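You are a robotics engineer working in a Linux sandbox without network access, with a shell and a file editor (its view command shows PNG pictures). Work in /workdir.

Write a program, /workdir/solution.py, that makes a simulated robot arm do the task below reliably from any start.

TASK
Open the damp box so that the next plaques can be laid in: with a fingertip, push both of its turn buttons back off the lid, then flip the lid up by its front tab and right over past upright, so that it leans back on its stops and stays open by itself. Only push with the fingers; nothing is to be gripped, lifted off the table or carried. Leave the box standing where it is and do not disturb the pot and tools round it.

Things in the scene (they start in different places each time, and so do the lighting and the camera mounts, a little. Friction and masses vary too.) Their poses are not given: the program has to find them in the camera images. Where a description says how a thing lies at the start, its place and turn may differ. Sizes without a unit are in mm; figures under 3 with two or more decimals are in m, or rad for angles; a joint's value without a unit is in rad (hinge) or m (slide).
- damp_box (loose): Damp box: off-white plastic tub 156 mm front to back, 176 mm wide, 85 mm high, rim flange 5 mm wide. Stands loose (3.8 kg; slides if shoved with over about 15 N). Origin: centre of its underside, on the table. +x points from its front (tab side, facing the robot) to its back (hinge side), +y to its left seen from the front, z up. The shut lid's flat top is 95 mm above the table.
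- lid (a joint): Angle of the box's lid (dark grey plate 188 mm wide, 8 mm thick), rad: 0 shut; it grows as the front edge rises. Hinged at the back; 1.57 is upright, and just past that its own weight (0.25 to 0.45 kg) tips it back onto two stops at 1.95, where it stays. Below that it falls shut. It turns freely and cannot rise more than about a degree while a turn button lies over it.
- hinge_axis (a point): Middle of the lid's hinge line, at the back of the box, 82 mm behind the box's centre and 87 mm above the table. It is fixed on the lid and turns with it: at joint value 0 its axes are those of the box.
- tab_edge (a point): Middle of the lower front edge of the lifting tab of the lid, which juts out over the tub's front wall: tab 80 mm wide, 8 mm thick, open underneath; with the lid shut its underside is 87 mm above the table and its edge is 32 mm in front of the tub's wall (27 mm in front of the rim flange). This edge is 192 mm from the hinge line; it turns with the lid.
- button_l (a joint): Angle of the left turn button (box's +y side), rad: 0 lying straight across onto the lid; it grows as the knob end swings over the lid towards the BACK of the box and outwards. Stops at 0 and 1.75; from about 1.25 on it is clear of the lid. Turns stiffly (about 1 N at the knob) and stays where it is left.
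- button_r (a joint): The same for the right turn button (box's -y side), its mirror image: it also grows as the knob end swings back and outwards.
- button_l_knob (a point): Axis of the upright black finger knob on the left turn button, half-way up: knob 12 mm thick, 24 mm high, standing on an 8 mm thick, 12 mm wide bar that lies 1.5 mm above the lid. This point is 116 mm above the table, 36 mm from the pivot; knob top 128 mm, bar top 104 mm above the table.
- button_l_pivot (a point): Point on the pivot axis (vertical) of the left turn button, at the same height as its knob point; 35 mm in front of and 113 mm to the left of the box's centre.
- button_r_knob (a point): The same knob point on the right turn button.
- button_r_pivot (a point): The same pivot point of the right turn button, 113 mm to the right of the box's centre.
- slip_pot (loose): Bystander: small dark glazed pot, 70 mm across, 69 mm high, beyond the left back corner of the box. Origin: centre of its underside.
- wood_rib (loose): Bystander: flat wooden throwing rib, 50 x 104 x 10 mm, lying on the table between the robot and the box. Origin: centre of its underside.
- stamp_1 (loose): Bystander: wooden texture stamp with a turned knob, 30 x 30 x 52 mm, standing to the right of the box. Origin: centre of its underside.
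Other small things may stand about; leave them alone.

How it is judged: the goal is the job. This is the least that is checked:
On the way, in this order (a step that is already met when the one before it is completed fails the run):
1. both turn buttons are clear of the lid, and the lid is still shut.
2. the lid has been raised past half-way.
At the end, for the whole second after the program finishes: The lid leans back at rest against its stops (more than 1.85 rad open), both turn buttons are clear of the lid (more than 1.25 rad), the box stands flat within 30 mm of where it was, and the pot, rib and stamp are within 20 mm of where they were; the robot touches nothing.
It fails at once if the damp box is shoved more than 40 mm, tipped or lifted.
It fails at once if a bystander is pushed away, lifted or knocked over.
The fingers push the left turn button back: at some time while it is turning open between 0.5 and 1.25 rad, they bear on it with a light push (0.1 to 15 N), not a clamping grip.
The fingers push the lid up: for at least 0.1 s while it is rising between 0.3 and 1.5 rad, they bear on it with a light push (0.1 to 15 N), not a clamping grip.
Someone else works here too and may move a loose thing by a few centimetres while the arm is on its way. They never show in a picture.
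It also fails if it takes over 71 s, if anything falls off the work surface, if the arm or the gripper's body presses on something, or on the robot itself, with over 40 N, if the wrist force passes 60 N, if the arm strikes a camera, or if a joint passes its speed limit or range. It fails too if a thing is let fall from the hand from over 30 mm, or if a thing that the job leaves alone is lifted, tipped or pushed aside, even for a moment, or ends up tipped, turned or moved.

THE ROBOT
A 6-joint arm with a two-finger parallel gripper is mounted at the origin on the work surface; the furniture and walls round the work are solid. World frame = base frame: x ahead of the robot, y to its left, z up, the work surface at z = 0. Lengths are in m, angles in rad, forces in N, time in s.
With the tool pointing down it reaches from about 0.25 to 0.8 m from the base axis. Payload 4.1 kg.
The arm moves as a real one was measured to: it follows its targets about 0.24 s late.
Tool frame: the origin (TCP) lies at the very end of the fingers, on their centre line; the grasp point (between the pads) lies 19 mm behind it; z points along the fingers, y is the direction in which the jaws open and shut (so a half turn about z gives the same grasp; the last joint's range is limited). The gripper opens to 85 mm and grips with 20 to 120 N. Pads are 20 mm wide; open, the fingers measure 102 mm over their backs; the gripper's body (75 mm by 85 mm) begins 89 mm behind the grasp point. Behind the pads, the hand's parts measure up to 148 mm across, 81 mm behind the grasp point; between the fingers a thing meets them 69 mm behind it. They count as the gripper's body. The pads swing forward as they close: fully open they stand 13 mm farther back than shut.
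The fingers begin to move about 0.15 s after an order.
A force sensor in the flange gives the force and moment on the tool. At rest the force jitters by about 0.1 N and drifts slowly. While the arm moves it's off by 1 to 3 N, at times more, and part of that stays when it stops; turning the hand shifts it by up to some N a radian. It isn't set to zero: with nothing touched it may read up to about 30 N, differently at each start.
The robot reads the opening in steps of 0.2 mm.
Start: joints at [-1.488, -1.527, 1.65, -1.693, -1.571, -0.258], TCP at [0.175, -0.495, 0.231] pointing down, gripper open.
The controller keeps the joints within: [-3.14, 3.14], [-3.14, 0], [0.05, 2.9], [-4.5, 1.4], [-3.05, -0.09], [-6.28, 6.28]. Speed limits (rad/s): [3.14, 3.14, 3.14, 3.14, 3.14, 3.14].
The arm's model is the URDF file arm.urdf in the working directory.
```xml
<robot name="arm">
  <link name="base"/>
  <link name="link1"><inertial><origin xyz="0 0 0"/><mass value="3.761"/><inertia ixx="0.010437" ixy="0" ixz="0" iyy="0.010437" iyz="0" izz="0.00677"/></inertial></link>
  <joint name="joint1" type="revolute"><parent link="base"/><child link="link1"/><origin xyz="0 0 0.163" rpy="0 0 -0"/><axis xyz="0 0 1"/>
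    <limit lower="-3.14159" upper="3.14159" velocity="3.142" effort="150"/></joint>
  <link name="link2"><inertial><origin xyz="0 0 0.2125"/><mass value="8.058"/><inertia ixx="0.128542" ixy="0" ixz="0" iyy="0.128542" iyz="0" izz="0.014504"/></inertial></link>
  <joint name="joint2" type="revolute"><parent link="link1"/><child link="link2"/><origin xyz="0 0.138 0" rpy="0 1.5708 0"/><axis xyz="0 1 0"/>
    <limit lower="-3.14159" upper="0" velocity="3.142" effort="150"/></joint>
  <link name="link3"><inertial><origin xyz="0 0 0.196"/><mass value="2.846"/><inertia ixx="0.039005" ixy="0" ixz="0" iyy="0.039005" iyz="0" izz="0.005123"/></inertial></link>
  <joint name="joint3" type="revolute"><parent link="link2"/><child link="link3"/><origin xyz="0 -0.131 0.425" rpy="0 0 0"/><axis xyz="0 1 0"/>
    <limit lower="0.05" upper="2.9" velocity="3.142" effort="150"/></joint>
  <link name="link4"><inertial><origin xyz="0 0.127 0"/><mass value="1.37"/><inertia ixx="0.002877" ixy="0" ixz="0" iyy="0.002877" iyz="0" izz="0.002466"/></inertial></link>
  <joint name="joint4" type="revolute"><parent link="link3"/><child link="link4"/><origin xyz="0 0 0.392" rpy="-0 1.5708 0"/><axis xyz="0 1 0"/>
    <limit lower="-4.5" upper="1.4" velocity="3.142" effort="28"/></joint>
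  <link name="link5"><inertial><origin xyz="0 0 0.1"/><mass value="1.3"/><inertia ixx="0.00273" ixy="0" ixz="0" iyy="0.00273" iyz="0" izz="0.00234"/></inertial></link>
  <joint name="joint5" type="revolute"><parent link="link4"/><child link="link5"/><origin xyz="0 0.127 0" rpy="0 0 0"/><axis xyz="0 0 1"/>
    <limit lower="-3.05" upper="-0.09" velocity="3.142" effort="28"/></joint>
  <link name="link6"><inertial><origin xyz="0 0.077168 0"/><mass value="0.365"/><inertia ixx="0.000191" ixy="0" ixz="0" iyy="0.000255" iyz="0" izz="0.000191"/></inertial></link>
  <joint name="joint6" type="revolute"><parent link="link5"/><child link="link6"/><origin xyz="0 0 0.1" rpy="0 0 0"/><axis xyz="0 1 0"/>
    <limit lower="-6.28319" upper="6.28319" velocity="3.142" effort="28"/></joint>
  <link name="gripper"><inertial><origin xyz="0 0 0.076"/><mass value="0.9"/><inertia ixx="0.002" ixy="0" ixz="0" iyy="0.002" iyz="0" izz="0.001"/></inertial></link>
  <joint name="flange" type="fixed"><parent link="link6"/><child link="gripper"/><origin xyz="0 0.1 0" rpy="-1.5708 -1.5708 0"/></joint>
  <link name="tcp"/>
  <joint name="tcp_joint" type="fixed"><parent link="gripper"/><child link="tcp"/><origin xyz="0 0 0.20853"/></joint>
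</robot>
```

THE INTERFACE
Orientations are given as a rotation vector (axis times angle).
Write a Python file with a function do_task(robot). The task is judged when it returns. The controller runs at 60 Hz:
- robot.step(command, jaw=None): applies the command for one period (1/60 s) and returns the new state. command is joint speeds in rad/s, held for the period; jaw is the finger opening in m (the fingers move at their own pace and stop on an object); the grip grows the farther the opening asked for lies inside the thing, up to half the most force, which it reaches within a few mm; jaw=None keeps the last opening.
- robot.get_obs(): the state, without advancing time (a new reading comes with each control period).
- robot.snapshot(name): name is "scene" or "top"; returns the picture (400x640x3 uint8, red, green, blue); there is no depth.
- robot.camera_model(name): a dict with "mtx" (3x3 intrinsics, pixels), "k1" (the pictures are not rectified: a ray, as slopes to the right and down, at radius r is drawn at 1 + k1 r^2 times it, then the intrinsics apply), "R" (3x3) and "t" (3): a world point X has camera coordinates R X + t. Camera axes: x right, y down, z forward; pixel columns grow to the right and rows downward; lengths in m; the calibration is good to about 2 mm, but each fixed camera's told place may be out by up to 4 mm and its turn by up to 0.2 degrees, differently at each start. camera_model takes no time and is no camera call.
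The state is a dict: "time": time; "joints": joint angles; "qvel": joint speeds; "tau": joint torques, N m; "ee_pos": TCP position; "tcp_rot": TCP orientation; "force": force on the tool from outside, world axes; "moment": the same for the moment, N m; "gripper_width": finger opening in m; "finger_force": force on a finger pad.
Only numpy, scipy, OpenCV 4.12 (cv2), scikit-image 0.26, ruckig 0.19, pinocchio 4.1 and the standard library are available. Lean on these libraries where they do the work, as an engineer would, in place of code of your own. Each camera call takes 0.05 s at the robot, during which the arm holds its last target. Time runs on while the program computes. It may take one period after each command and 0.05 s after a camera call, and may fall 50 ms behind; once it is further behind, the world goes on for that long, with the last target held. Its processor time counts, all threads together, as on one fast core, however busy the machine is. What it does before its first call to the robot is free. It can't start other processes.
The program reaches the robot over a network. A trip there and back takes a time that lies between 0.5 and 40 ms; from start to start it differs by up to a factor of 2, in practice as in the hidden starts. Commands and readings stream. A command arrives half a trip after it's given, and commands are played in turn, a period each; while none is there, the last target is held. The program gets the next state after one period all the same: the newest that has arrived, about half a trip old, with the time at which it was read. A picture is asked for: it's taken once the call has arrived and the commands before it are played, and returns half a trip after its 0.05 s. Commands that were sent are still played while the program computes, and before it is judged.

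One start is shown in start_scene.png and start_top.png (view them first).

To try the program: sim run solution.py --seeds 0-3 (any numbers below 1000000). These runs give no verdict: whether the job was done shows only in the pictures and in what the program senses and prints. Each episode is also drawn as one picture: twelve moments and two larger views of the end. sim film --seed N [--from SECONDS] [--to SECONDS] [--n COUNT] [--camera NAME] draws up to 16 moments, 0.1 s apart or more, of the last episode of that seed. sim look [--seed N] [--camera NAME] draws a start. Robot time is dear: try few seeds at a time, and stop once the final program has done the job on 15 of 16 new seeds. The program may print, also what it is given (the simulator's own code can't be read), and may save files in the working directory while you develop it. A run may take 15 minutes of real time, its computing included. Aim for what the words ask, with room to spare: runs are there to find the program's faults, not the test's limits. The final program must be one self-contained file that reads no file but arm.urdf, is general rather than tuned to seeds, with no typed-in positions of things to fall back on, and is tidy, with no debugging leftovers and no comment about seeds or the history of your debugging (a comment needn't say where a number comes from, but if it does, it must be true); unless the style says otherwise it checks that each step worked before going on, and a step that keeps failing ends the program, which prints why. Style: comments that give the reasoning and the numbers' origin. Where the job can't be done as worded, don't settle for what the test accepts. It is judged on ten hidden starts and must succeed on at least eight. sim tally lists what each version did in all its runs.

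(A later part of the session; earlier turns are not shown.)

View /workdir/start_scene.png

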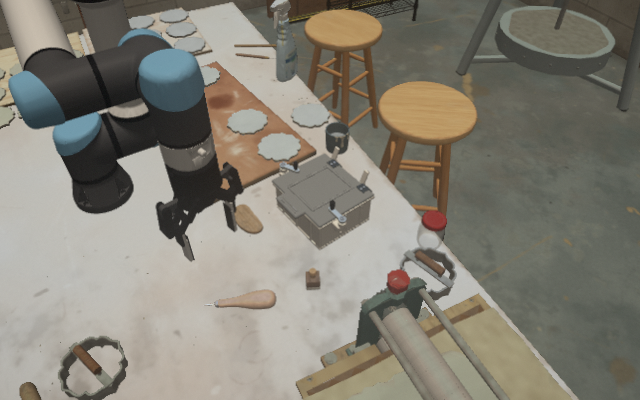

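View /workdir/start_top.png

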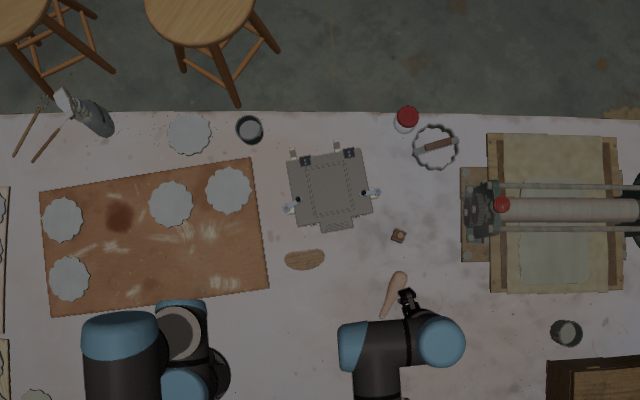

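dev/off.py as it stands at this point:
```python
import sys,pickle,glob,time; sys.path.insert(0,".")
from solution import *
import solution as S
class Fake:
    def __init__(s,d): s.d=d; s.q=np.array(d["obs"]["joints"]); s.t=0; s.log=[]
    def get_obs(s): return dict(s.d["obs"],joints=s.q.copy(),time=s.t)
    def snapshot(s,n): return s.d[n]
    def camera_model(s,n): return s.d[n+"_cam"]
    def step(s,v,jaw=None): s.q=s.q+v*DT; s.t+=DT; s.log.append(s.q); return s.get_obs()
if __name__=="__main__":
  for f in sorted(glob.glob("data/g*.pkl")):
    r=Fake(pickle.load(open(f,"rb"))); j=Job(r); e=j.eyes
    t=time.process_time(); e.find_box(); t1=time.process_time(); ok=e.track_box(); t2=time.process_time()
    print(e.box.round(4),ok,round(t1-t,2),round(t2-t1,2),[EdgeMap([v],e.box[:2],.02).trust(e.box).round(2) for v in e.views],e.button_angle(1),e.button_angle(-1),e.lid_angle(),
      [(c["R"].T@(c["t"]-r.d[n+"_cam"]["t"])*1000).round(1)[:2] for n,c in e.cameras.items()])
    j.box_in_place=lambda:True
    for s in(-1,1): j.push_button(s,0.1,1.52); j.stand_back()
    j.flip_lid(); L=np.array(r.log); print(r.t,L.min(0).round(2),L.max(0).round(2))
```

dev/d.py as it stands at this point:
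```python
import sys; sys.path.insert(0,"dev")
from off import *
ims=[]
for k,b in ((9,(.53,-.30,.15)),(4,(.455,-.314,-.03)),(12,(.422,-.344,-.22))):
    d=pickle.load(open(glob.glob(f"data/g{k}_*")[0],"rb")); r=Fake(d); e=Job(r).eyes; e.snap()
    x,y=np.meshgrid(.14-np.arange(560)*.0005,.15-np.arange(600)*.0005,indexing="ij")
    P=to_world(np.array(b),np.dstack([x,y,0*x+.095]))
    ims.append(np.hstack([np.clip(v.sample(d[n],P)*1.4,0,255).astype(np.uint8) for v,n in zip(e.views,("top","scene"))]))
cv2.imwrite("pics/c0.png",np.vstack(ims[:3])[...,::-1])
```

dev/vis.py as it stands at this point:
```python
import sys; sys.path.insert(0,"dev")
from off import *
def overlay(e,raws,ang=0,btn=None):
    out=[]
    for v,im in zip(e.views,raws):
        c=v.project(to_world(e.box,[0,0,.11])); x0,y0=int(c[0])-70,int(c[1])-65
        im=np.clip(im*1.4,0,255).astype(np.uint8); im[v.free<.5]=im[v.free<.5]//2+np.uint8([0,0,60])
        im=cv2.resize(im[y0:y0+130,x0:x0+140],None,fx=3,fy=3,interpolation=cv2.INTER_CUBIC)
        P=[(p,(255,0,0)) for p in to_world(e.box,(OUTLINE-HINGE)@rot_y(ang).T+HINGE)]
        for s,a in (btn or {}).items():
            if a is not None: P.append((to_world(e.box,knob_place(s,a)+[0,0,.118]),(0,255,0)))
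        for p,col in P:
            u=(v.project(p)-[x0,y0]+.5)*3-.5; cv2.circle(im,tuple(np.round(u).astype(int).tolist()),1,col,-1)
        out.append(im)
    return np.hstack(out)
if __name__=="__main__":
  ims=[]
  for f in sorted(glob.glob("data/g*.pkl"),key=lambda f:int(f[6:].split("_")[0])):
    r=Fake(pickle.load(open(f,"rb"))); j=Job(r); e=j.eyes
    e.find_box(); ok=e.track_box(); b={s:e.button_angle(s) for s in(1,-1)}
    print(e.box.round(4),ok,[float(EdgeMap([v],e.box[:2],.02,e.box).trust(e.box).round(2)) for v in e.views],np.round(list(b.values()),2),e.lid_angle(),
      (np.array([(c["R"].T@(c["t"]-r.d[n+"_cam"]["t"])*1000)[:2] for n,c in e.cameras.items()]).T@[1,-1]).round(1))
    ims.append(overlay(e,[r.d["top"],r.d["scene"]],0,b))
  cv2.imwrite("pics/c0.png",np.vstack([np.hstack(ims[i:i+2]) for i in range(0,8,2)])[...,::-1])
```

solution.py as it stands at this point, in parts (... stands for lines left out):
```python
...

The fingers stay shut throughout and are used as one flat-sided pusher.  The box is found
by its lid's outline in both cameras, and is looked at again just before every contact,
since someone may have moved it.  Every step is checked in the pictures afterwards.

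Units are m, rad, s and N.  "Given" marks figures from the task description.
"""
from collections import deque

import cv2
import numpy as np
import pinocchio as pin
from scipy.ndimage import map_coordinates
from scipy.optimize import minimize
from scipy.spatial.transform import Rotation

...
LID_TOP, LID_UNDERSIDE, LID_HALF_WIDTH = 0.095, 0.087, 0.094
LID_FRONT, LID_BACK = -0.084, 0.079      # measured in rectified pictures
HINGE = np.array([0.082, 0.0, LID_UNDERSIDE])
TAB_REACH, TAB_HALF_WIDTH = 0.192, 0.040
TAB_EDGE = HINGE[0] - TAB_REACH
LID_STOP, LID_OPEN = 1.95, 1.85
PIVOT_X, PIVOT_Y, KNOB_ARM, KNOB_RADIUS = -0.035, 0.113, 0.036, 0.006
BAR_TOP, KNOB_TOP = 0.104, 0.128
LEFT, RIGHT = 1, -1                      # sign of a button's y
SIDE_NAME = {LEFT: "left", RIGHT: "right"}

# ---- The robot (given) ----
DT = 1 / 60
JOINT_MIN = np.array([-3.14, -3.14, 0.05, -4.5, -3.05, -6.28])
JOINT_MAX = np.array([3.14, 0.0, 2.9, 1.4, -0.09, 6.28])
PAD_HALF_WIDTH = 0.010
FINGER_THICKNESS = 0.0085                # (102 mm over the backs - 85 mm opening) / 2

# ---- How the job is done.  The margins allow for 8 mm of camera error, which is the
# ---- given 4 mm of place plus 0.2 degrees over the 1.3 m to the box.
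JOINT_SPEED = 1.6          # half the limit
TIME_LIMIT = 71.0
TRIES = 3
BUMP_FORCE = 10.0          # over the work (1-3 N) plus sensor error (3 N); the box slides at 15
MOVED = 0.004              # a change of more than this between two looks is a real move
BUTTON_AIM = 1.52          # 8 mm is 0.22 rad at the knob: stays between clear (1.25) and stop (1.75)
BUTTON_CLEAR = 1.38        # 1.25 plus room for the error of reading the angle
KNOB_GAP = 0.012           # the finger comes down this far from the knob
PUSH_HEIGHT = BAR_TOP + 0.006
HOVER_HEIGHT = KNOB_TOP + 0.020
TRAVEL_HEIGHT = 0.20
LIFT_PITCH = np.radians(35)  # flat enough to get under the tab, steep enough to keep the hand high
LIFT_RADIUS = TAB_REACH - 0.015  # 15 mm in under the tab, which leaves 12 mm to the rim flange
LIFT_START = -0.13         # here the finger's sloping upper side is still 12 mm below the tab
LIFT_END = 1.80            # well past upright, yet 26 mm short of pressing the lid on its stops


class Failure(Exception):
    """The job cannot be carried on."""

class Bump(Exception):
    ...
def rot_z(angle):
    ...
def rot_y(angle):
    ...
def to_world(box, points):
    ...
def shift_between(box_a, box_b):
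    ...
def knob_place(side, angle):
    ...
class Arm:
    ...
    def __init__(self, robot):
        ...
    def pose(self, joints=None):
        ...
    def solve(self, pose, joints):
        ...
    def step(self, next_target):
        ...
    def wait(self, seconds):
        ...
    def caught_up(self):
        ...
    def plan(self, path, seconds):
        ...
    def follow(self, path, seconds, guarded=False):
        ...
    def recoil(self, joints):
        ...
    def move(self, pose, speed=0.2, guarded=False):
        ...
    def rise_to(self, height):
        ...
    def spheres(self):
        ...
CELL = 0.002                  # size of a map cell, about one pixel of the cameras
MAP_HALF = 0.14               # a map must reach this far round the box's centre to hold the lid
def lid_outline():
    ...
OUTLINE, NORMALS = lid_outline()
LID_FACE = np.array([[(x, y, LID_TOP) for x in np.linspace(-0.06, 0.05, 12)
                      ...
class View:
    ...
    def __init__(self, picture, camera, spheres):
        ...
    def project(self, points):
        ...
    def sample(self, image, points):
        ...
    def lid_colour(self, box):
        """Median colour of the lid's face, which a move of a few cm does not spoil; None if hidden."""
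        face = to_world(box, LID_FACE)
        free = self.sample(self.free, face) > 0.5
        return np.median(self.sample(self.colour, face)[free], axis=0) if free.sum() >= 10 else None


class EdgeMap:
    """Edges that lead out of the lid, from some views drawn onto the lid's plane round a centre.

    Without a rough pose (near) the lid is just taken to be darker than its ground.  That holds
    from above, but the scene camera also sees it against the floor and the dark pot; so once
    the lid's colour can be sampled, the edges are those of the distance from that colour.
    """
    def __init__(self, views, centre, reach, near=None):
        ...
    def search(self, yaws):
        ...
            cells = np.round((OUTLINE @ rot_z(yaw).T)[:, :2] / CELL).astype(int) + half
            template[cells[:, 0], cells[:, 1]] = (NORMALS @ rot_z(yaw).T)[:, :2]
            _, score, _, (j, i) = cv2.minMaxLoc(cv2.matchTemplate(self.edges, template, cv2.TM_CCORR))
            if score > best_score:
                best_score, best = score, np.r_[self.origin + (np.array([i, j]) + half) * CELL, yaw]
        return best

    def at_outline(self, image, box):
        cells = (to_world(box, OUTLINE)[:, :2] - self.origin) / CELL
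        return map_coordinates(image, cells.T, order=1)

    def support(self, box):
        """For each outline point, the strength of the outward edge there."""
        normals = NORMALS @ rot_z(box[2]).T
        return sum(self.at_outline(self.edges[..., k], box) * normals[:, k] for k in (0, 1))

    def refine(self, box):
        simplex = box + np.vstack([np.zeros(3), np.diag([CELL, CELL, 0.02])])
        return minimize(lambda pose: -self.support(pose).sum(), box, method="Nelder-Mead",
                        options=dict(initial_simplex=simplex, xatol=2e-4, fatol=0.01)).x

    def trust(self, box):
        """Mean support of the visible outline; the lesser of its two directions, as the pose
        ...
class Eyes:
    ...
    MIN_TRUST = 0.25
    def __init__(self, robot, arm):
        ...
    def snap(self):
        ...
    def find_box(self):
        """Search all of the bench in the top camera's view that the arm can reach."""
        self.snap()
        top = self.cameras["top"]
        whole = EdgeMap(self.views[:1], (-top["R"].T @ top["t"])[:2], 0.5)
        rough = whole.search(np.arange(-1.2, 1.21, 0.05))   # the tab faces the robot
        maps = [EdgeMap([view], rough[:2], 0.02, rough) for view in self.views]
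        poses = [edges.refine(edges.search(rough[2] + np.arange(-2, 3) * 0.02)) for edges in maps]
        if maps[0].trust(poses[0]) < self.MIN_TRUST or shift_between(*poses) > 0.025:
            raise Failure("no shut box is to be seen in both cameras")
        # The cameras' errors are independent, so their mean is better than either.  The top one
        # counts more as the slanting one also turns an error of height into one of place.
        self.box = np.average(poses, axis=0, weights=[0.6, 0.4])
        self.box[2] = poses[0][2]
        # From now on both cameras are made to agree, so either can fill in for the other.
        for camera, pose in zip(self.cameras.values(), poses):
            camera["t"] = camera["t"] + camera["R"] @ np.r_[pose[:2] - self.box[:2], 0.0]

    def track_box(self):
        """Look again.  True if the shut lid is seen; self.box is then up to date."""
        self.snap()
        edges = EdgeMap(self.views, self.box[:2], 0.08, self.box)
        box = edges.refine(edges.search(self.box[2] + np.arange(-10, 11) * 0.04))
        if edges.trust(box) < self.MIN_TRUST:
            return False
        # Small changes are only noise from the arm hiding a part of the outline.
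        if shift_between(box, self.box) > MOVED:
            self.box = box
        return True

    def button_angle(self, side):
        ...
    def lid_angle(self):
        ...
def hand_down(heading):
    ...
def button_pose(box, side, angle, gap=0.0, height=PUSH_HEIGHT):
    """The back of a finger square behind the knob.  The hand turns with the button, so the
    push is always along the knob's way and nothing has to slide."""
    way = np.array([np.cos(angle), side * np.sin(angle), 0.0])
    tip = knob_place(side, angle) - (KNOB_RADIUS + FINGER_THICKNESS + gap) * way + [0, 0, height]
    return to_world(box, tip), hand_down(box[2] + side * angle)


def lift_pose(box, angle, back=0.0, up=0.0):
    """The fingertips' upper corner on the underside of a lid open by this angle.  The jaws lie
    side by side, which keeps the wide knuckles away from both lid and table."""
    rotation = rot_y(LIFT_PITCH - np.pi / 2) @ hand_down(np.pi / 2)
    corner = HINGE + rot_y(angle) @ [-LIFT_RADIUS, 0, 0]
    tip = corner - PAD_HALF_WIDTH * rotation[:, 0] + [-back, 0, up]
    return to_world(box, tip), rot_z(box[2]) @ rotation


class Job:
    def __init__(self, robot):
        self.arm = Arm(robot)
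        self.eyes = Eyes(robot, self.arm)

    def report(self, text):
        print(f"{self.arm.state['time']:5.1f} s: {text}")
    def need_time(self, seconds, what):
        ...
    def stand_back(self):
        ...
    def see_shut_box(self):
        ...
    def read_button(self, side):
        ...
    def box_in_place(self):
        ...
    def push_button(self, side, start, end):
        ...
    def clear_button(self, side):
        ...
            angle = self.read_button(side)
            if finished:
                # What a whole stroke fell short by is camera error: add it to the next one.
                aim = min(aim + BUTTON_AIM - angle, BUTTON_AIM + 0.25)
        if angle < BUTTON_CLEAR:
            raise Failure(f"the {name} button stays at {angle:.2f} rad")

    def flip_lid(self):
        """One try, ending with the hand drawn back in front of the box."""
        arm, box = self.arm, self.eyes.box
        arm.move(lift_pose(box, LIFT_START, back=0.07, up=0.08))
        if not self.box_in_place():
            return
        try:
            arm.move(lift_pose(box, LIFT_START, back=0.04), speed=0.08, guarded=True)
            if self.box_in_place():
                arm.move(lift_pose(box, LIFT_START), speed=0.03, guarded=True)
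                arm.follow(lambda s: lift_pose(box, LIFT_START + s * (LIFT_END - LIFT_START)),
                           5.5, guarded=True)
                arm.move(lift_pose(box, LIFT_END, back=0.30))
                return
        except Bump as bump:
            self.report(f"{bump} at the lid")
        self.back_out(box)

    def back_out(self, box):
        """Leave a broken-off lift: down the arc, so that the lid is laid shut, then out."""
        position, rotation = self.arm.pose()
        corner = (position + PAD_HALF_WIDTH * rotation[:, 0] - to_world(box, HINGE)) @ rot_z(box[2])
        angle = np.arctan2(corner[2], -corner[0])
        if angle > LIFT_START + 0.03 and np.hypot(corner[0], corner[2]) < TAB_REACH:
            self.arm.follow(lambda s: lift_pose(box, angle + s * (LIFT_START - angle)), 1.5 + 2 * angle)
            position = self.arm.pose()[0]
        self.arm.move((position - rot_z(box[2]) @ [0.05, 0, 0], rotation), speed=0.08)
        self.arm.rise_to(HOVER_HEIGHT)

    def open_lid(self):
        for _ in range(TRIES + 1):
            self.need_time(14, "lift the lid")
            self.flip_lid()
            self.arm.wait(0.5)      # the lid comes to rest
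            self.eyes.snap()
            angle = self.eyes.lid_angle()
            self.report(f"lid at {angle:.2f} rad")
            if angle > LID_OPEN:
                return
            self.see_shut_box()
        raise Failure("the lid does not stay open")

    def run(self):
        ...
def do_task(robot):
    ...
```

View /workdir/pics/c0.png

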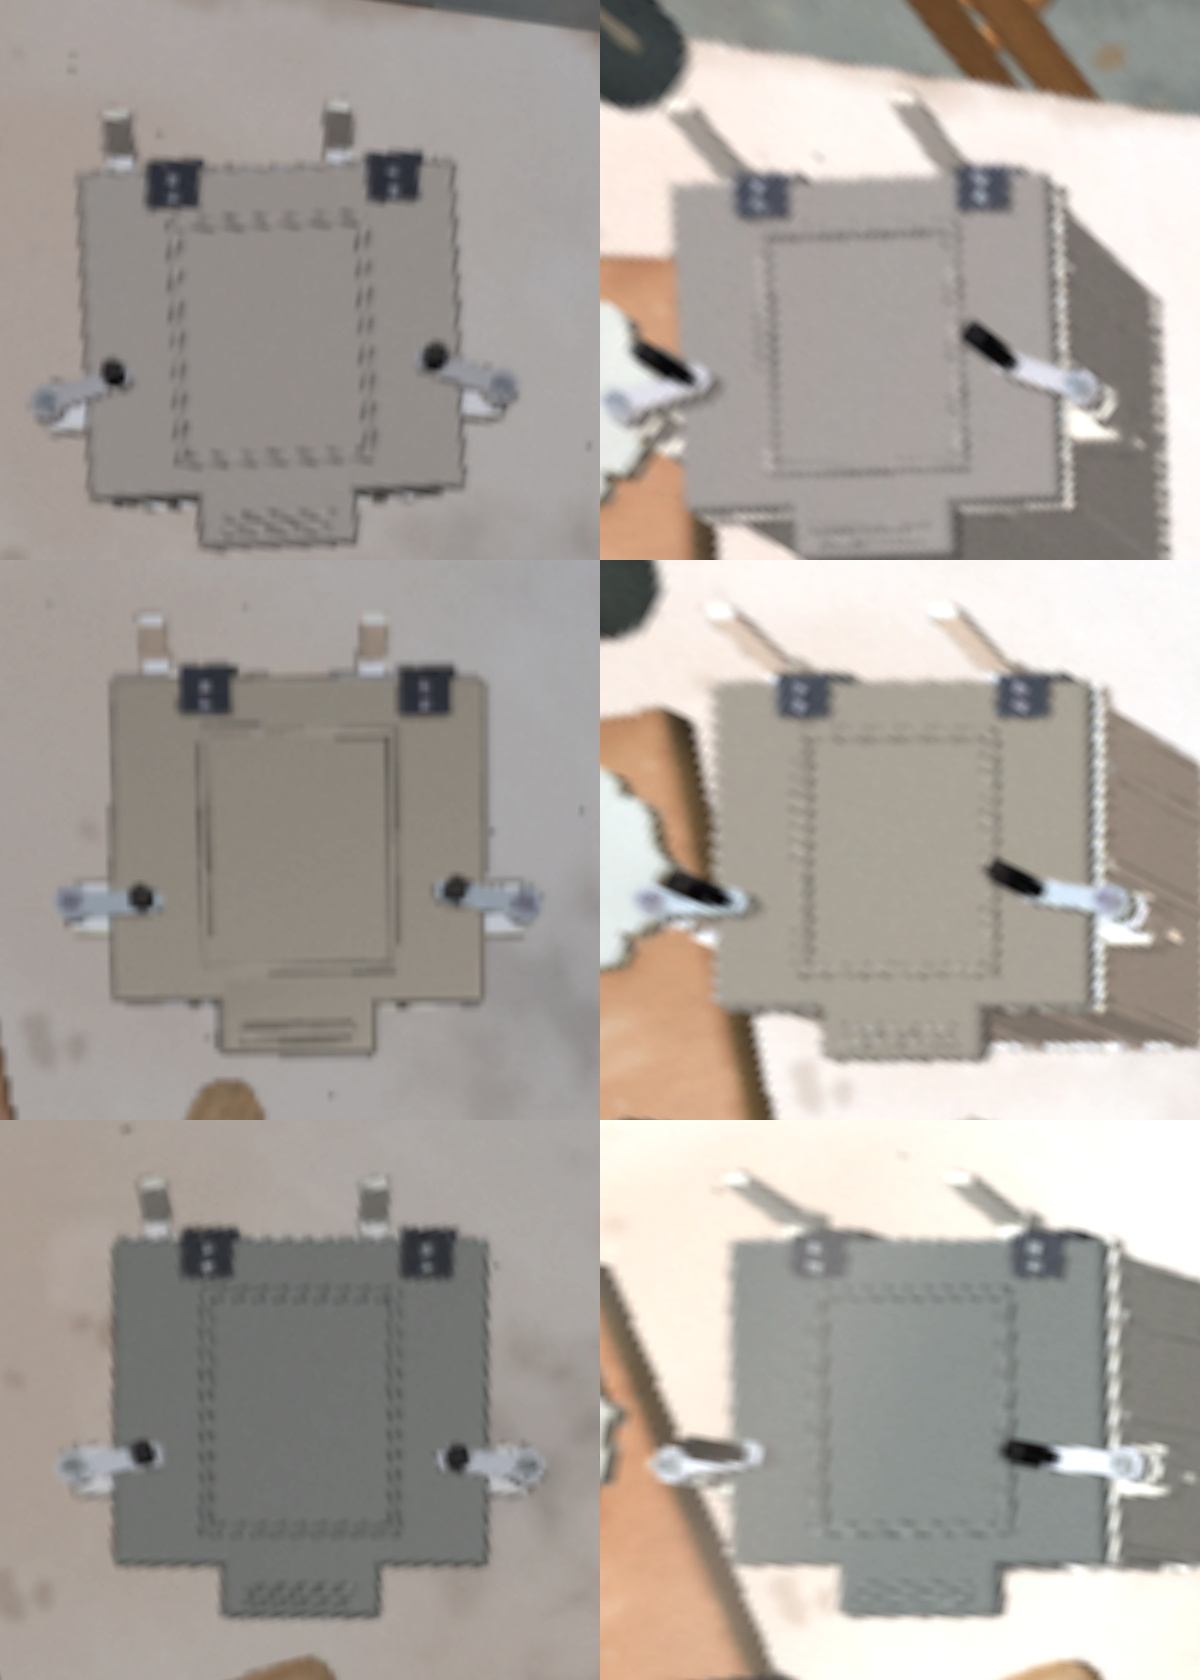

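```bash
cd /workdir; python - <<'E'
s=open("solution.py").read()
def rep(a,b):
    global s
    assert s.count(a)==1,a
    s=s.replace(a,b)
i=s.index("class EdgeMap:"); j=s.index("    def at_outline")
s=s[:i]+'''def lid_plane(centre, reach):
    """A grid of world points at the lid's height, to hold a box up to reach from centre."""
    ticks = np.arange(-reach - MAP_HALF, reach + MAP_HALF, CELL)
    x, y = np.meshgrid(centre[0] + ticks, centre[1] + ticks, indexing="ij")
    return np.dstack([x, y, np.full_like(x, LID_TOP)])


def match_outline(field, plane, yaws, order):
    """The pose at which the outline's normals agree best with a field of 2-vectors on a grid.
    The field holds (cos, sin) of order times an edge's direction, so order 2 ignores its sign."""
    cell = plane[1, 0, 0] - plane[0, 0, 0]
    half = round(MAP_HALF / cell)
    best_score, best = -np.inf, None
    for yaw in yaws:
        template = np.zeros((2 * half + 1, 2 * half + 1, 2), np.float32)
        cells = np.round((OUTLINE @ rot_z(yaw).T)[:, :2] / cell).astype(int) + half
        phase = order * (np.arctan2(NORMALS[:, 1], NORMALS[:, 0]) + yaw)
        template[cells[:, 0], cells[:, 1]] = np.c_[np.cos(phase), np.sin(phase)]
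        _, score, _, (j, i) = cv2.minMaxLoc(cv2.matchTemplate(field, template, cv2.TM_CCORR))
        if score > best_score:
            best_score, best = score, np.r_[plane[i + half, j + half, :2], yaw]
    return best


def rough_pose(views, centre, reach):
    """The box to within a few mm.  Glare can make the lid as bright as the table and leave only
    its thin dark rim, so any edge counts here, whatever its sign and colour."""
    plane = lid_plane(centre, reach)
    field = 0
    for view in views:
        gx, gy = np.gradient(view.sample(view.colour, plane), axis=(0, 1))
        tensor = np.dstack([(part).sum(axis=2) for part in (gx**2 - gy**2, 2 * gx * gy, gx**2 + gy**2)])
        tensor = cv2.pyrDown(tensor)
        # Saturated just above the noise, so that a whole faint outline beats a few harsh edges.
        free = view.sample(view.free, plane[::2, ::2])[..., None]
        field = field + free * tensor[..., :2] / (tensor[..., 2:] + 0.05**2)
    # The tab faces the robot: the box's x axis points away from the base, give or take.
    yaws = np.arctan2(centre[1], centre[0]) / 2 + np.arange(-1.1, 1.11, 0.04)
    return match_outline(field, plane[::2, ::2], yaws, order=2)


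class EdgeMap:
    """Edges that lead away from the lid's colour, on the lid's plane round a rough pose."""

    def __init__(self, views, near, reach):
        self.plane = lid_plane(near[:2], reach)
        self.edges = np.zeros((*self.plane.shape[:2], 2), np.float32)
        self.seen = np.zeros(self.plane.shape[:2], np.float32)
        for view in views:
            colour = view.lid_colour(near)
            if colour is None:
                continue
            # Levels off past a 15 % difference, so edges between two other things vanish.
            distance2 = ((view.sample(view.colour, self.plane) - colour)**2).sum(axis=2)
            unlike = cv2.GaussianBlur(distance2 / (distance2 + 0.15**2), None, 1.0)
            gradient = np.dstack(np.gradient(unlike))
            free = view.sample(view.free, self.plane)
            self.edges += gradient * (free / (np.linalg.norm(gradient, axis=2) + 0.1))[..., None]
            self.seen += free

'''+s[j:]
rep("- self.origin) / CELL","- self.plane[0, 0, :2]) / CELL")
rep('''    def refine(self, box):
''','''    def fit(self, yaws):
        """The pose with the most support: first on the grid, then between its cells."""
        box = match_outline(self.edges, self.plane, yaws, order=1)
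''')
rep('''        whole = EdgeMap(self.views[:1], (-top["R"].T @ top["t"])[:2], 0.5)
        rough = whole.search(np.arange(-1.2, 1.21, 0.05))   # the tab faces the robot
        maps = [EdgeMap([view], rough[:2], 0.02, rough) for view in self.views]
        poses = [edges.refine(edges.search(rough[2] + np.arange(-2, 3) * 0.02)) for edges in maps]
''','''        rough = rough_pose(self.views, (-top["R"].T @ top["t"])[:2], 0.45)
        maps = [EdgeMap([view], rough, 0.02) for view in self.views]
        poses = [edges.fit(rough[2] + np.arange(-3, 4) * 0.02) for edges in maps]
''')
rep('''EdgeMap(self.views, self.box[:2], 0.08, self.box)
        box = edges.refine(edges.search(self.box[2] + np.arange(-10, 11) * 0.04))''','''EdgeMap(self.views, self.box, 0.08)
        box = edges.fit(self.box[2] + np.arange(-10, 11) * 0.04)''')
rep('''    # The tab faces the robot: the box's x axis points away from the base, give or take.
    yaws = np.arctan2(centre[1], centre[0]) / 2 + np.arange(-1.1, 1.11, 0.04)
''','''    yaws = np.arange(-1.4, 1.41, 0.04)   # the tab's side faces the robot
''')
rep("(part).sum","part.sum")

i=s.index("def lift_pose"); j=s.index("class Job:")
s=s[:i]+'''def lift_pose(box, slant, angle, back=0.0, up=0.0):
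    """The fingertips' upper edge on the underside of a lid open by this angle.  The jaws lie
    side by side, which keeps the wide knuckles away from both lid and table.  The slant swings
    the hand sideways in the plane of the fingers' upper side, so it meets the tab just the same."""
    rotation = rot_y(LIFT_PITCH) @ rot_z(slant) @ rot_y(-np.pi / 2) @ hand_down(np.pi / 2)
    edge = HINGE + rot_y(angle) @ [-LIFT_RADIUS, 0, 0]
    # With a slant, one corner of the fingertips leads.
    lead = FINGER_THICKNESS * abs(np.sin(slant)) * rot_y(LIFT_PITCH)[:, 0]
    tip = edge - PAD_HALF_WIDTH * rotation[:, 0] - lead + [-back, 0, up]
    return to_world(box, tip), rot_z(box[2]) @ rotation


def choose_slant(box):
    """The least slant that keeps the wrist out from the base, where the arm would fold up."""
    def wrist_room(slant):
        tip, rotation = lift_pose(box, slant, LIFT_START, back=STAND_OFF)
        return min(np.hypot(*(tip - WRIST_TO_TIP * rotation[:, 2])[:2]), WRIST_ROOM)
    return max(sorted(np.linspace(-0.8, 0.8, 17), key=abs), key=wrist_room)


'''+s[j:]
rep("FINGER_THICKNESS = 0.0085 ","WRIST_TO_TIP = 0.3085\nFINGER_THICKNESS = 0.0085 ")
rep("LIFT_PITCH = np.radians(35)","LIFT_PITCH = np.radians(40)")
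rep("LIFT_START = -0.13         # here the finger's sloping upper side is still 12 mm below the tab","STAND_OFF = 0.045          # the fingertips wait 30 mm in front of the tab for a last look\nWRIST_ROOM = 0.30          # least wanted distance of the wrist from the base axis\nLIFT_START = -0.13         # here the fingers' sloping upper side is still 11 mm below the tab")
i=s.index("    def flip_lid"); j=s.index("    def open_lid")
s=s[:i]+'''    def flip_lid(self):
        """One try, ending with the hand drawn back in front of the box."""
        arm, box = self.arm, self.eyes.box
        pose = partial(lift_pose, box, choose_slant(box))
        arm.move(pose(LIFT_START, back=STAND_OFF, up=0.08))
        if not self.box_in_place():
            return
        try:
            arm.move(pose(LIFT_START, back=STAND_OFF), speed=0.07, guarded=True)
            if self.box_in_place():
                arm.move(pose(LIFT_START), speed=0.03, guarded=True)
                arm.follow(lambda s: pose(LIFT_START + s * (LIFT_END - LIFT_START)), 5.5, guarded=True)
                arm.move(pose(LIFT_END, back=0.24))
                return
        except Bump as bump:
            self.report(f"{bump} at the lid")
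        self.back_out(box, pose)

    def back_out(self, box, pose):
        """Leave a broken-off lift: down the arc, so that the lid is laid shut, then out."""
        position, rotation = self.arm.pose()
        angles = np.arange(LIFT_START, LIFT_END, 0.01)
        off_arc = [np.linalg.norm(pose(angle)[0] - position) for angle in angles]
        if min(off_arc) < 0.003:
            angle = angles[np.argmin(off_arc)]
            self.arm.follow(lambda s: pose(angle + s * (LIFT_START - angle)), 1.0 + 2 * abs(angle))
            position = self.arm.pose()[0]
        self.arm.move((position - rot_z(box[2]) @ [STAND_OFF, 0, 0], rotation), speed=0.06)
        self.arm.rise_to(HOVER_HEIGHT)

'''+s[j:]
rep("from collections import deque\n","from collections import deque\nfrom functools import partial\n")
open("solution.py","w").write(s)
E
sed -i 's/EdgeMap(\[v\],e.box\[:2\],.02,e.box)/EdgeMap([v],e.box,.02)/; s/range(0,8,2)/range(4,14,2)/' dev/vis.py; time python dev/vis.py
cat > dev/kin.py <<'E'
import sys; sys.path.insert(0,"dev")
from off import *
import itertools
d=pickle.load(open(glob.glob("data/g0_*")[0],"rb"))
for b in itertools.product((.39,.44,.6),(-.21,-.26,-.46),(-.65,.25)):
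    r=Fake(d); j=Job(r); j.eyes.box=np.array(b); j.box_in_place=lambda:True
    try:
        for s in(-1,1): j.push_button(s,0.1,1.52); j.stand_back()
        j.flip_lid(); m=""
    except Failure as f: m=f
    L=np.array(r.log); print(b,round(choose_slant(np.array(b)),1),round(r.t,1),L.min(0).round(2),L.max(0).round(2),m)
E
python dev/kin.py
```

View /workdir/pics/c0.png

```text
[ 0.5319 -0.3351 -0.2741] True [0.53, 0.47] [0.26 0.3 ] 0.0 [ 6.1 -4.3]
[ 0.5656 -0.2476  0.1888] True [0.54, 0.35] [0.08 0.12] 0.01 [-5.5  7.3]
[ 0.454  -0.4231  0.021 ] True [0.44, 0.42] [0.01 0.16] 0.03 [1.8 5.2]
[ 0.551  -0.346   0.0361] True [0.55, 0.46] [0.34 0.39] 0.01 [ 3.5 -2.8]
[ 0.4549 -0.3143 -0.0317] True [0.4, 0.5] [0.07 0.21] 0.01 [ 0.3 -2. ]
[ 0.5232 -0.2726  0.1323] True [0.45, 0.42] [0.1  0.34] 0.02 [-1.3 -0.3]
[ 0.5342 -0.3514 -0.1936] True [0.46, 0.53] [0.4  0.26] 0.01 [-1.1 -7. ]
[ 0.5355 -0.2956  0.0706] True [0.47, 0.38] [0.24 0.13] 0.02 [1. 4.]
[ 0.4731 -0.3102 -0.2858] True [0.38, 0.48] [0.35 0.14] 0.01 [-1.8  2.4]
[ 0.5058 -0.2889  0.1848] True [0.37, 0.43] [0.23 0.34] 0.01 [ 8.6 -6.9]
[ 0.456  -0.381  -0.1112] True [0.57, 0.54] [0.22 0.07] 0.0 [-1.5  0.2]
[ 0.4929 -0.3046 -0.4429] True [0.59, 0.52] [0.06 0.37] 0.02 [1.5 5.7]
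[ 0.4217 -0.3486 -0.2198] True [0.55, 0.38] [0.16 0.1 ] 0.01 [ 1.7 11.1]
[ 0.5472 -0.2807 -0.5783] True [0.59, 0.54] [0.03 0.37] 0.01 [7.7 5.2]
(0.39, -0.21, -0.65) -0.8 28.0 [-1.49 -2.37  1.65 -2.88 -2.68 -0.26] [ 0.08 -1.33  2.67 -1.45 -1.57  2.73] 
(0.39, -0.21, 0.25) 0.0 30.3 [-1.98 -2.31  1.65 -2.21 -1.57 -2.43] [-0.66 -1.47  2.58 -1.08 -0.7   1.95] 
(0.39, -0.26, -0.65) -0.8 28.0 [-1.49 -2.29  1.65 -3.38 -2.67 -0.26] [-0.1  -1.18  2.75 -1.5  -1.57  2.67] 
(0.39, -0.26, 0.25) 0.0 29.5 [-1.91 -2.13  1.65 -2.15 -1.57 -2.36] [-0.77 -1.4   2.47 -1.19 -0.7   1.89] 
(0.39, -0.46, -0.65) 0.3 29.3 [-1.9  -2.12  1.48 -2.78 -1.57 -1.42] [-0.94 -1.21  2.65 -1.69 -0.66  2.52] 
(0.39, -0.46, 0.25) 0.0 28.6 [-1.78 -1.57  1.29 -2.01 -1.57 -2.22] [-1.05 -1.07  1.95 -1.35 -0.7   1.72] 
(0.44, -0.21, -0.65) -0.6 28.1 [-1.49 -2.2   1.65 -3.35 -2.56 -0.26] [ 0.01 -1.26  2.7  -1.56 -1.57  2.82] 
(0.44, -0.21, 0.25) 0.0 30.1 [-1.79 -2.23  1.65 -2.4  -1.57 -2.23] [-0.59 -1.38  2.58 -1.26 -0.7   2.02] 
(0.44, -0.26, -0.65) -0.7 28.3 [-1.49 -2.14  1.65 -3.45 -2.59 -0.26] [-0.12 -1.17  2.68 -1.6  -1.57  2.76] 
(0.44, -0.26, 0.25) 0.0 29.5 [-1.76 -2.06  1.64 -2.33 -1.57 -2.19] [-0.68 -1.31  2.47 -1.35 -0.7   1.96] 
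(0.44, -0.46, -0.65) 0.3 29.1 [-1.72 -2.    1.39 -3.03 -1.57 -1.15] [-0.87 -1.14  2.64 -1.69 -0.67  2.59] 
(0.44, -0.46, 0.25) 0.0 28.7 [-1.69 -1.53  1.17 -2.05 -1.57 -2.11] [-0.97 -1.    1.95 -1.45 -0.7   1.78] 
(0.6, -0.21, -0.65) -0.1 29.3 [-1.49 -1.81  1.35 -3.75 -2.02 -0.26] [-0.23 -1.11  2.6  -1.69 -1.57  3.04] 
(0.6, -0.21, 0.25) 0.0 29.4 [-1.49 -1.83  1.28 -2.82 -1.57 -1.51] [-0.43 -1.06  2.47 -1.69 -0.7   2.2 ] 
(0.6, -0.26, -0.65) -0.1 29.2 [-1.49 -1.8   1.31 -3.79 -1.95 -0.26] [-0.37 -1.09  2.6  -1.69 -1.57  2.98] 
(0.6, -0.26, 0.25) 0.0 29.3 [-1.49 -1.74  1.19 -2.72 -1.57 -1.56] [-0.51 -1.01  2.36 -1.69 -0.7   2.14] 
(0.6, -0.46, -0.65) 0.0 28.8 [-1.49 -1.63  0.98 -3.67 -1.68 -0.26] [-0.7  -0.89  2.44 -1.63 -1.29  2.79] 
(0.6, -0.46, 0.25) 0.0 29.1 [-1.49 -1.53  0.57 -2.34 -1.57 -1.7 ] [-0.76 -0.68  1.84 -1.46 -0.7   1.96] 

real	0m11.112s
user	0m10.763s
sys	0m0.481s
```

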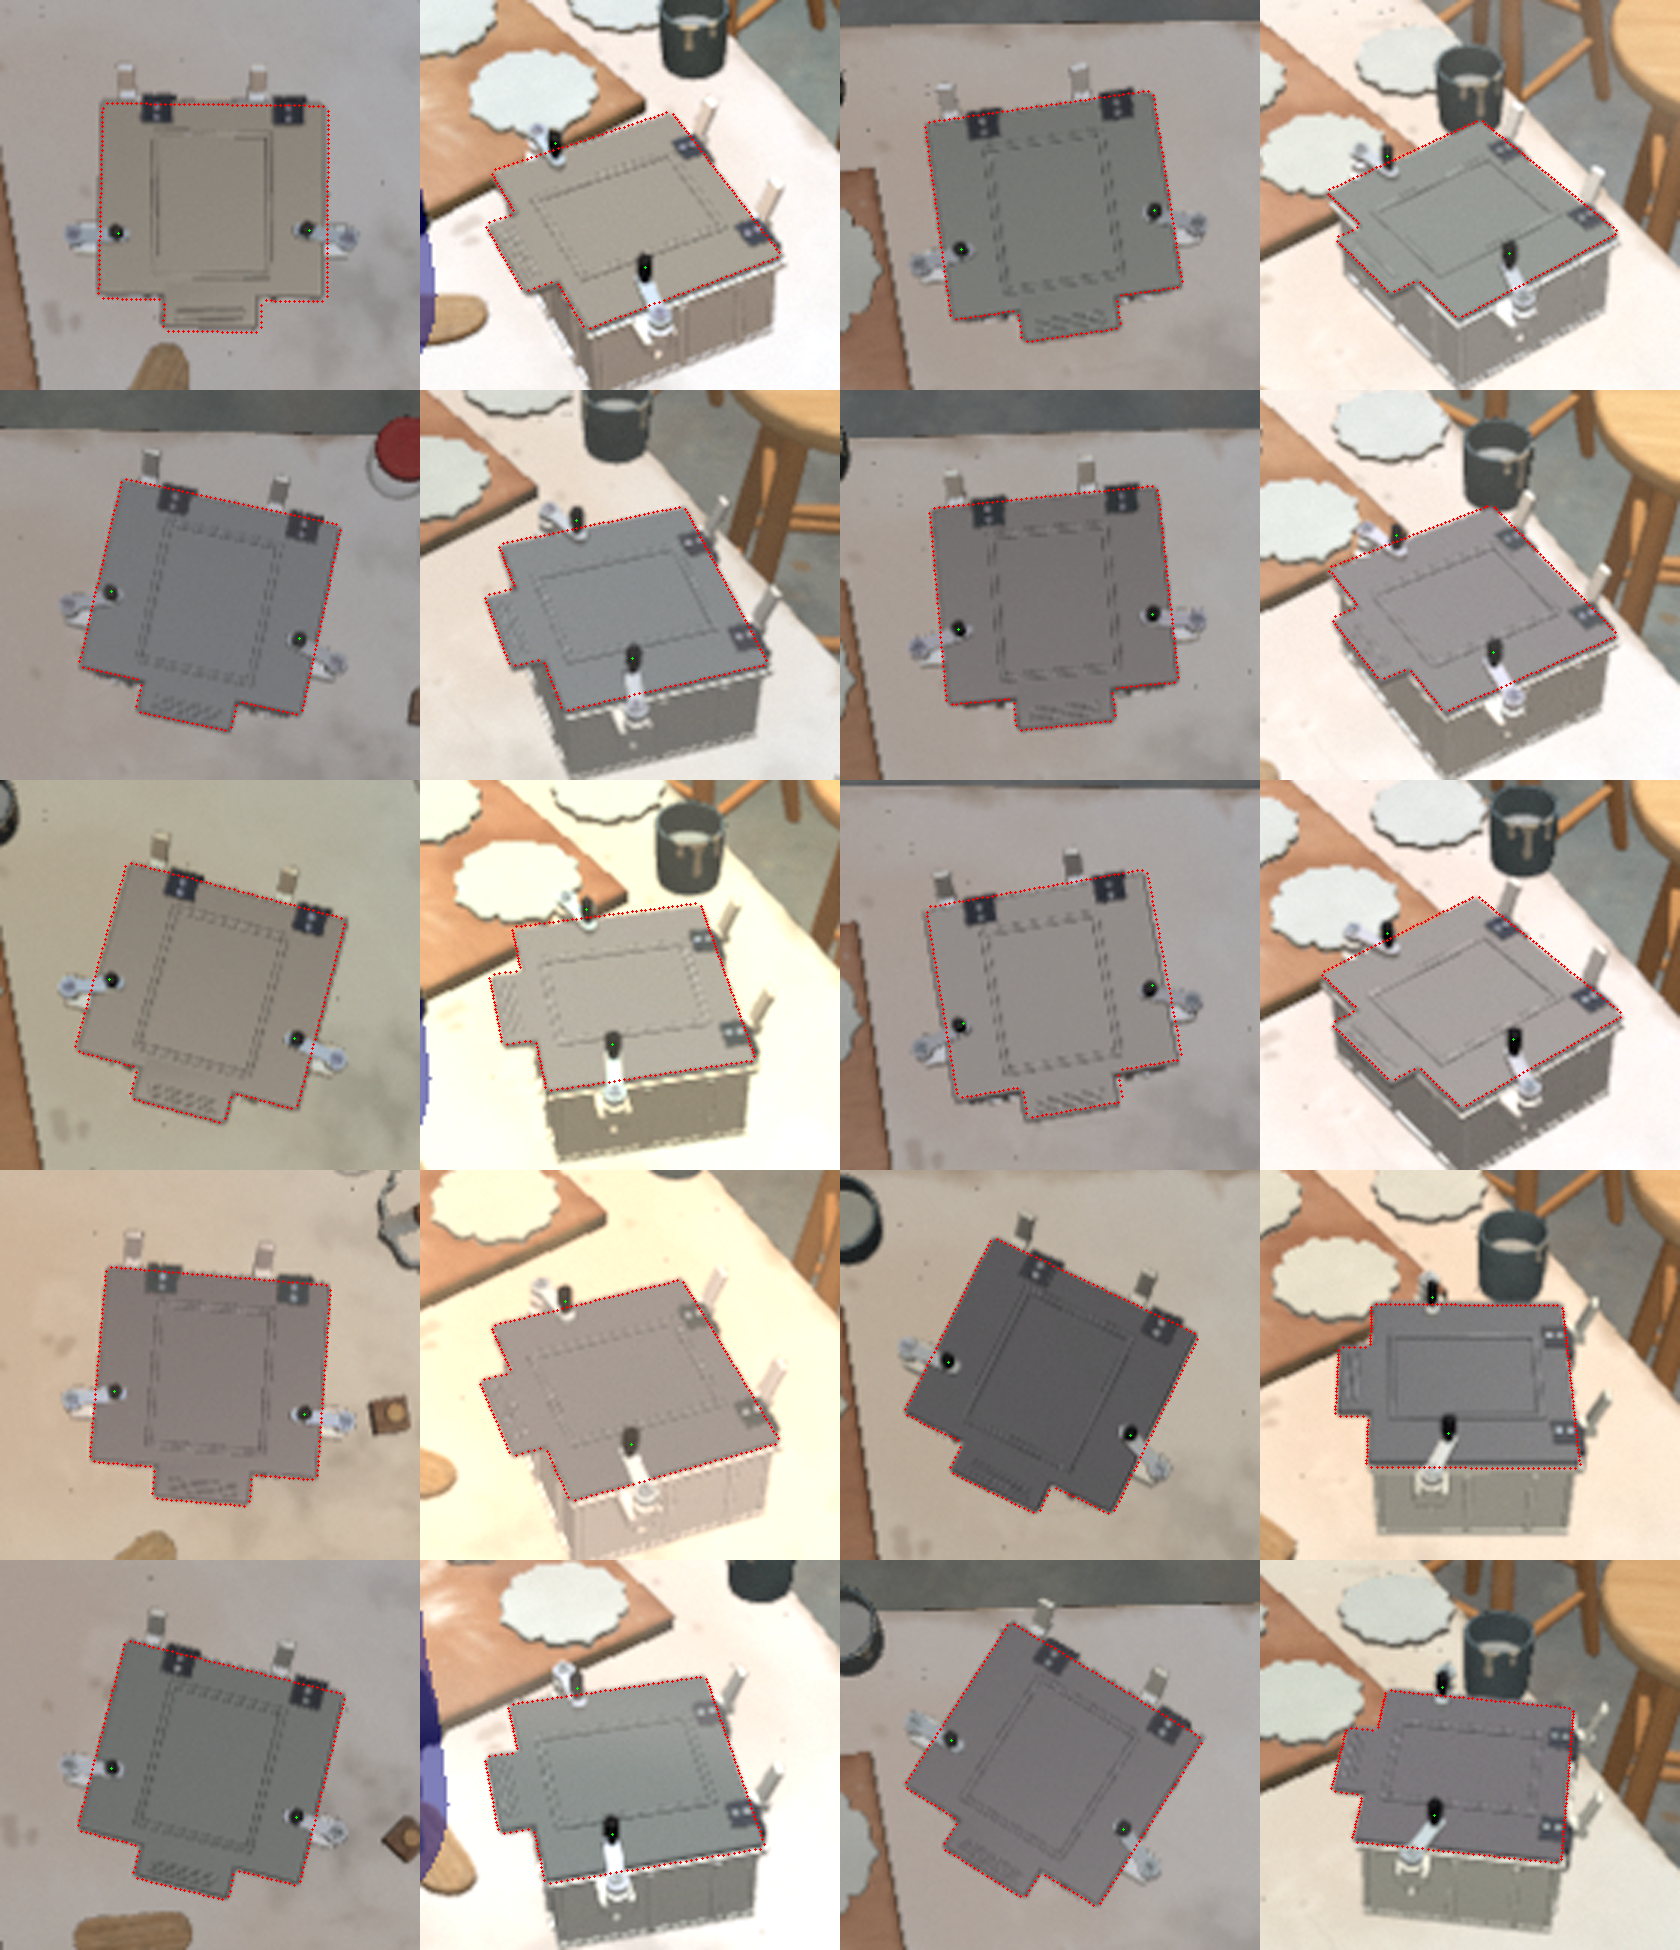

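```bash
cd /workdir; cat > dev/kin.py <<'E'
import sys; sys.path.insert(0,"dev")
from off import *
import itertools
from scipy.spatial.distance import cdist
d=pickle.load(open(glob.glob("data/g0_*")[0],"rb"))
def clear(a,q):
    tip,R=a.pose(q); M=a.data.oMi; P=lambda i,v:M[i].act(np.array(v,float))
    seg=lambda p,q,r:(np.linspace(p,q,14),r)
    C=dict(base=seg(np.zeros(3),np.array([0,0,.2]),.07),sh=seg(P(2,[0,-.1,0]),P(2,[0,.02,0]),.062),up=seg(P(2,[0,0,0]),P(2,[0,0,.425]),.055),
      fore=seg(P(3,[0,0,0]),P(3,[0,0,.392]),.042),w1=seg(P(4,[0,-.02,0]),P(4,[0,.127,0]),.042),w2=seg(P(5,[0,0,-.03]),P(5,[0,0,.11]),.042),
      w3=seg(P(6,[0,-.03,0]),P(6,[0,.1,0]),.042),g=seg(P(6,[0,.1,0]),tip-.09*R[:,2],.05))
    o={(x,y):cdist(C[x][0],C[y][0]).min()-C[x][1]-C[y][1] for x in("base","sh","up","fore") for y in("w1","w2","w3","g") if (x,y) not in(("fore","w1"),("fore","w2"))}
    k=min(o,key=o.get); return round(float(o[k]),3),k
for b in itertools.product((.39,.44,.55),(-.22,-.28,-.42),(-.65,-.3,.25)):
    r=Fake(d); j=Job(r); j.eyes.box=np.array(b); j.box_in_place=lambda:True
    try:
        for s in(-1,1): j.push_button(s,0.1,1.52); j.stand_back()
        j.flip_lid(); m=""
    except Failure as f: m=f
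    L=np.array(r.log); print(b,round(choose_slant(np.array(b)),1),round(r.t,1),min(clear(j.arm,q) for q in L[::15]),L[:,2].max().round(2),m)
E
python dev/kin.py
cat > dev/d.py <<'E'
import sys; sys.path.insert(0,"dev")
from off import *
O=S.OUTLINE.copy(); res=[]
for f in sorted(glob.glob("data/g*.pkl")):
    S.OUTLINE=O; e=Job(Fake(pickle.load(open(f,"rb")))).eyes; e.find_box(); row=[]
    for v in e.views:
        m=EdgeMap([v],e.box,.02); rr=[]
        for ins in (0,.0005,.001,.0015,.002,.0025):
            S.OUTLINE=O-ins*NORMALS; rr.append(m.support(m.fit([e.box[2]])).mean())
        row.append(rr)
    res.append(row)
print(np.mean(res,0).round(3))
E
python dev/d.py
```

```text
(0.39, -0.22, -0.65) -0.8 28.0 (0.023, ('fore', 'g')) 2.69 
(0.39, -0.22, -0.3) 0.7 31.4 (-0.001, ('sh', 'g')) 2.5 
(0.39, -0.22, 0.25) 0.0 30.1 (0.062, ('fore', 'w3')) 2.56 
(0.39, -0.28, -0.65) -0.8 28.4 (0.025, ('fore', 'g')) 2.76 
(0.39, -0.28, -0.3) 0.5 30.4 (0.056, ('sh', 'g')) 2.51 
(0.39, -0.28, 0.25) 0.0 29.3 (0.062, ('fore', 'w3')) 2.42 
(0.39, -0.42, -0.65) 0.5 30.1 (0.06, ('fore', 'w3')) 2.57 
(0.39, -0.42, -0.3) 0.0 28.9 (0.061, ('up', 'w2')) 2.64 
(0.39, -0.42, 0.25) 0.0 28.6 (0.062, ('fore', 'w3')) 2.06 
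(0.44, -0.22, -0.65) -0.7 28.1 (0.026, ('fore', 'g')) 2.64 
(0.44, -0.22, -0.3) 0.7 31.1 (0.041, ('sh', 'g')) 2.5 
(0.44, -0.22, 0.25) 0.0 30.0 (0.062, ('fore', 'w3')) 2.56 
(0.44, -0.28, -0.65) -0.7 28.5 (0.03, ('fore', 'g')) 2.69 
(0.44, -0.28, -0.3) 0.5 30.3 (0.06, ('fore', 'w3')) 2.52 
(0.44, -0.28, 0.25) 0.0 29.3 (0.062, ('fore', 'w3')) 2.42 
(0.44, -0.42, -0.65) 0.4 29.5 (0.052, ('up', 'w2')) 2.67 
(0.44, -0.42, -0.3) 0.0 28.6 (0.061, ('up', 'w2')) 2.64 
(0.44, -0.42, 0.25) 0.0 28.8 (0.062, ('fore', 'w3')) 2.06 
(0.55, -0.22, -0.65) -0.3 29.0 (0.053, ('fore', 'g')) 2.62 
(0.55, -0.22, -0.3) 0.5 30.1 (0.06, ('fore', 'w3')) 2.64 
(0.55, -0.22, 0.25) 0.0 29.5 (0.062, ('fore', 'w3')) 2.5 
(0.55, -0.28, -0.65) -0.3 29.0 (0.061, ('fore', 'g')) 2.63 
(0.55, -0.28, -0.3) 0.3 29.2 (0.051, ('up', 'w2')) 2.67 
(0.55, -0.28, 0.25) 0.0 29.3 (0.062, ('fore', 'w3')) 2.36 
(0.55, -0.42, -0.65) 0.0 28.7 (0.05, ('fore', 'w3')) 2.62 
(0.55, -0.42, -0.3) 0.0 28.4 (0.059, ('fore', 'w3')) 2.53 
(0.55, -0.42, 0.25) 0.0 29.0 (0.062, ('fore', 'w3')) 1.99 
[[0.548 0.554 0.554 0.546 0.534 0.515]
 [0.495 0.518 0.539 0.555 0.562 0.56 ]]
```

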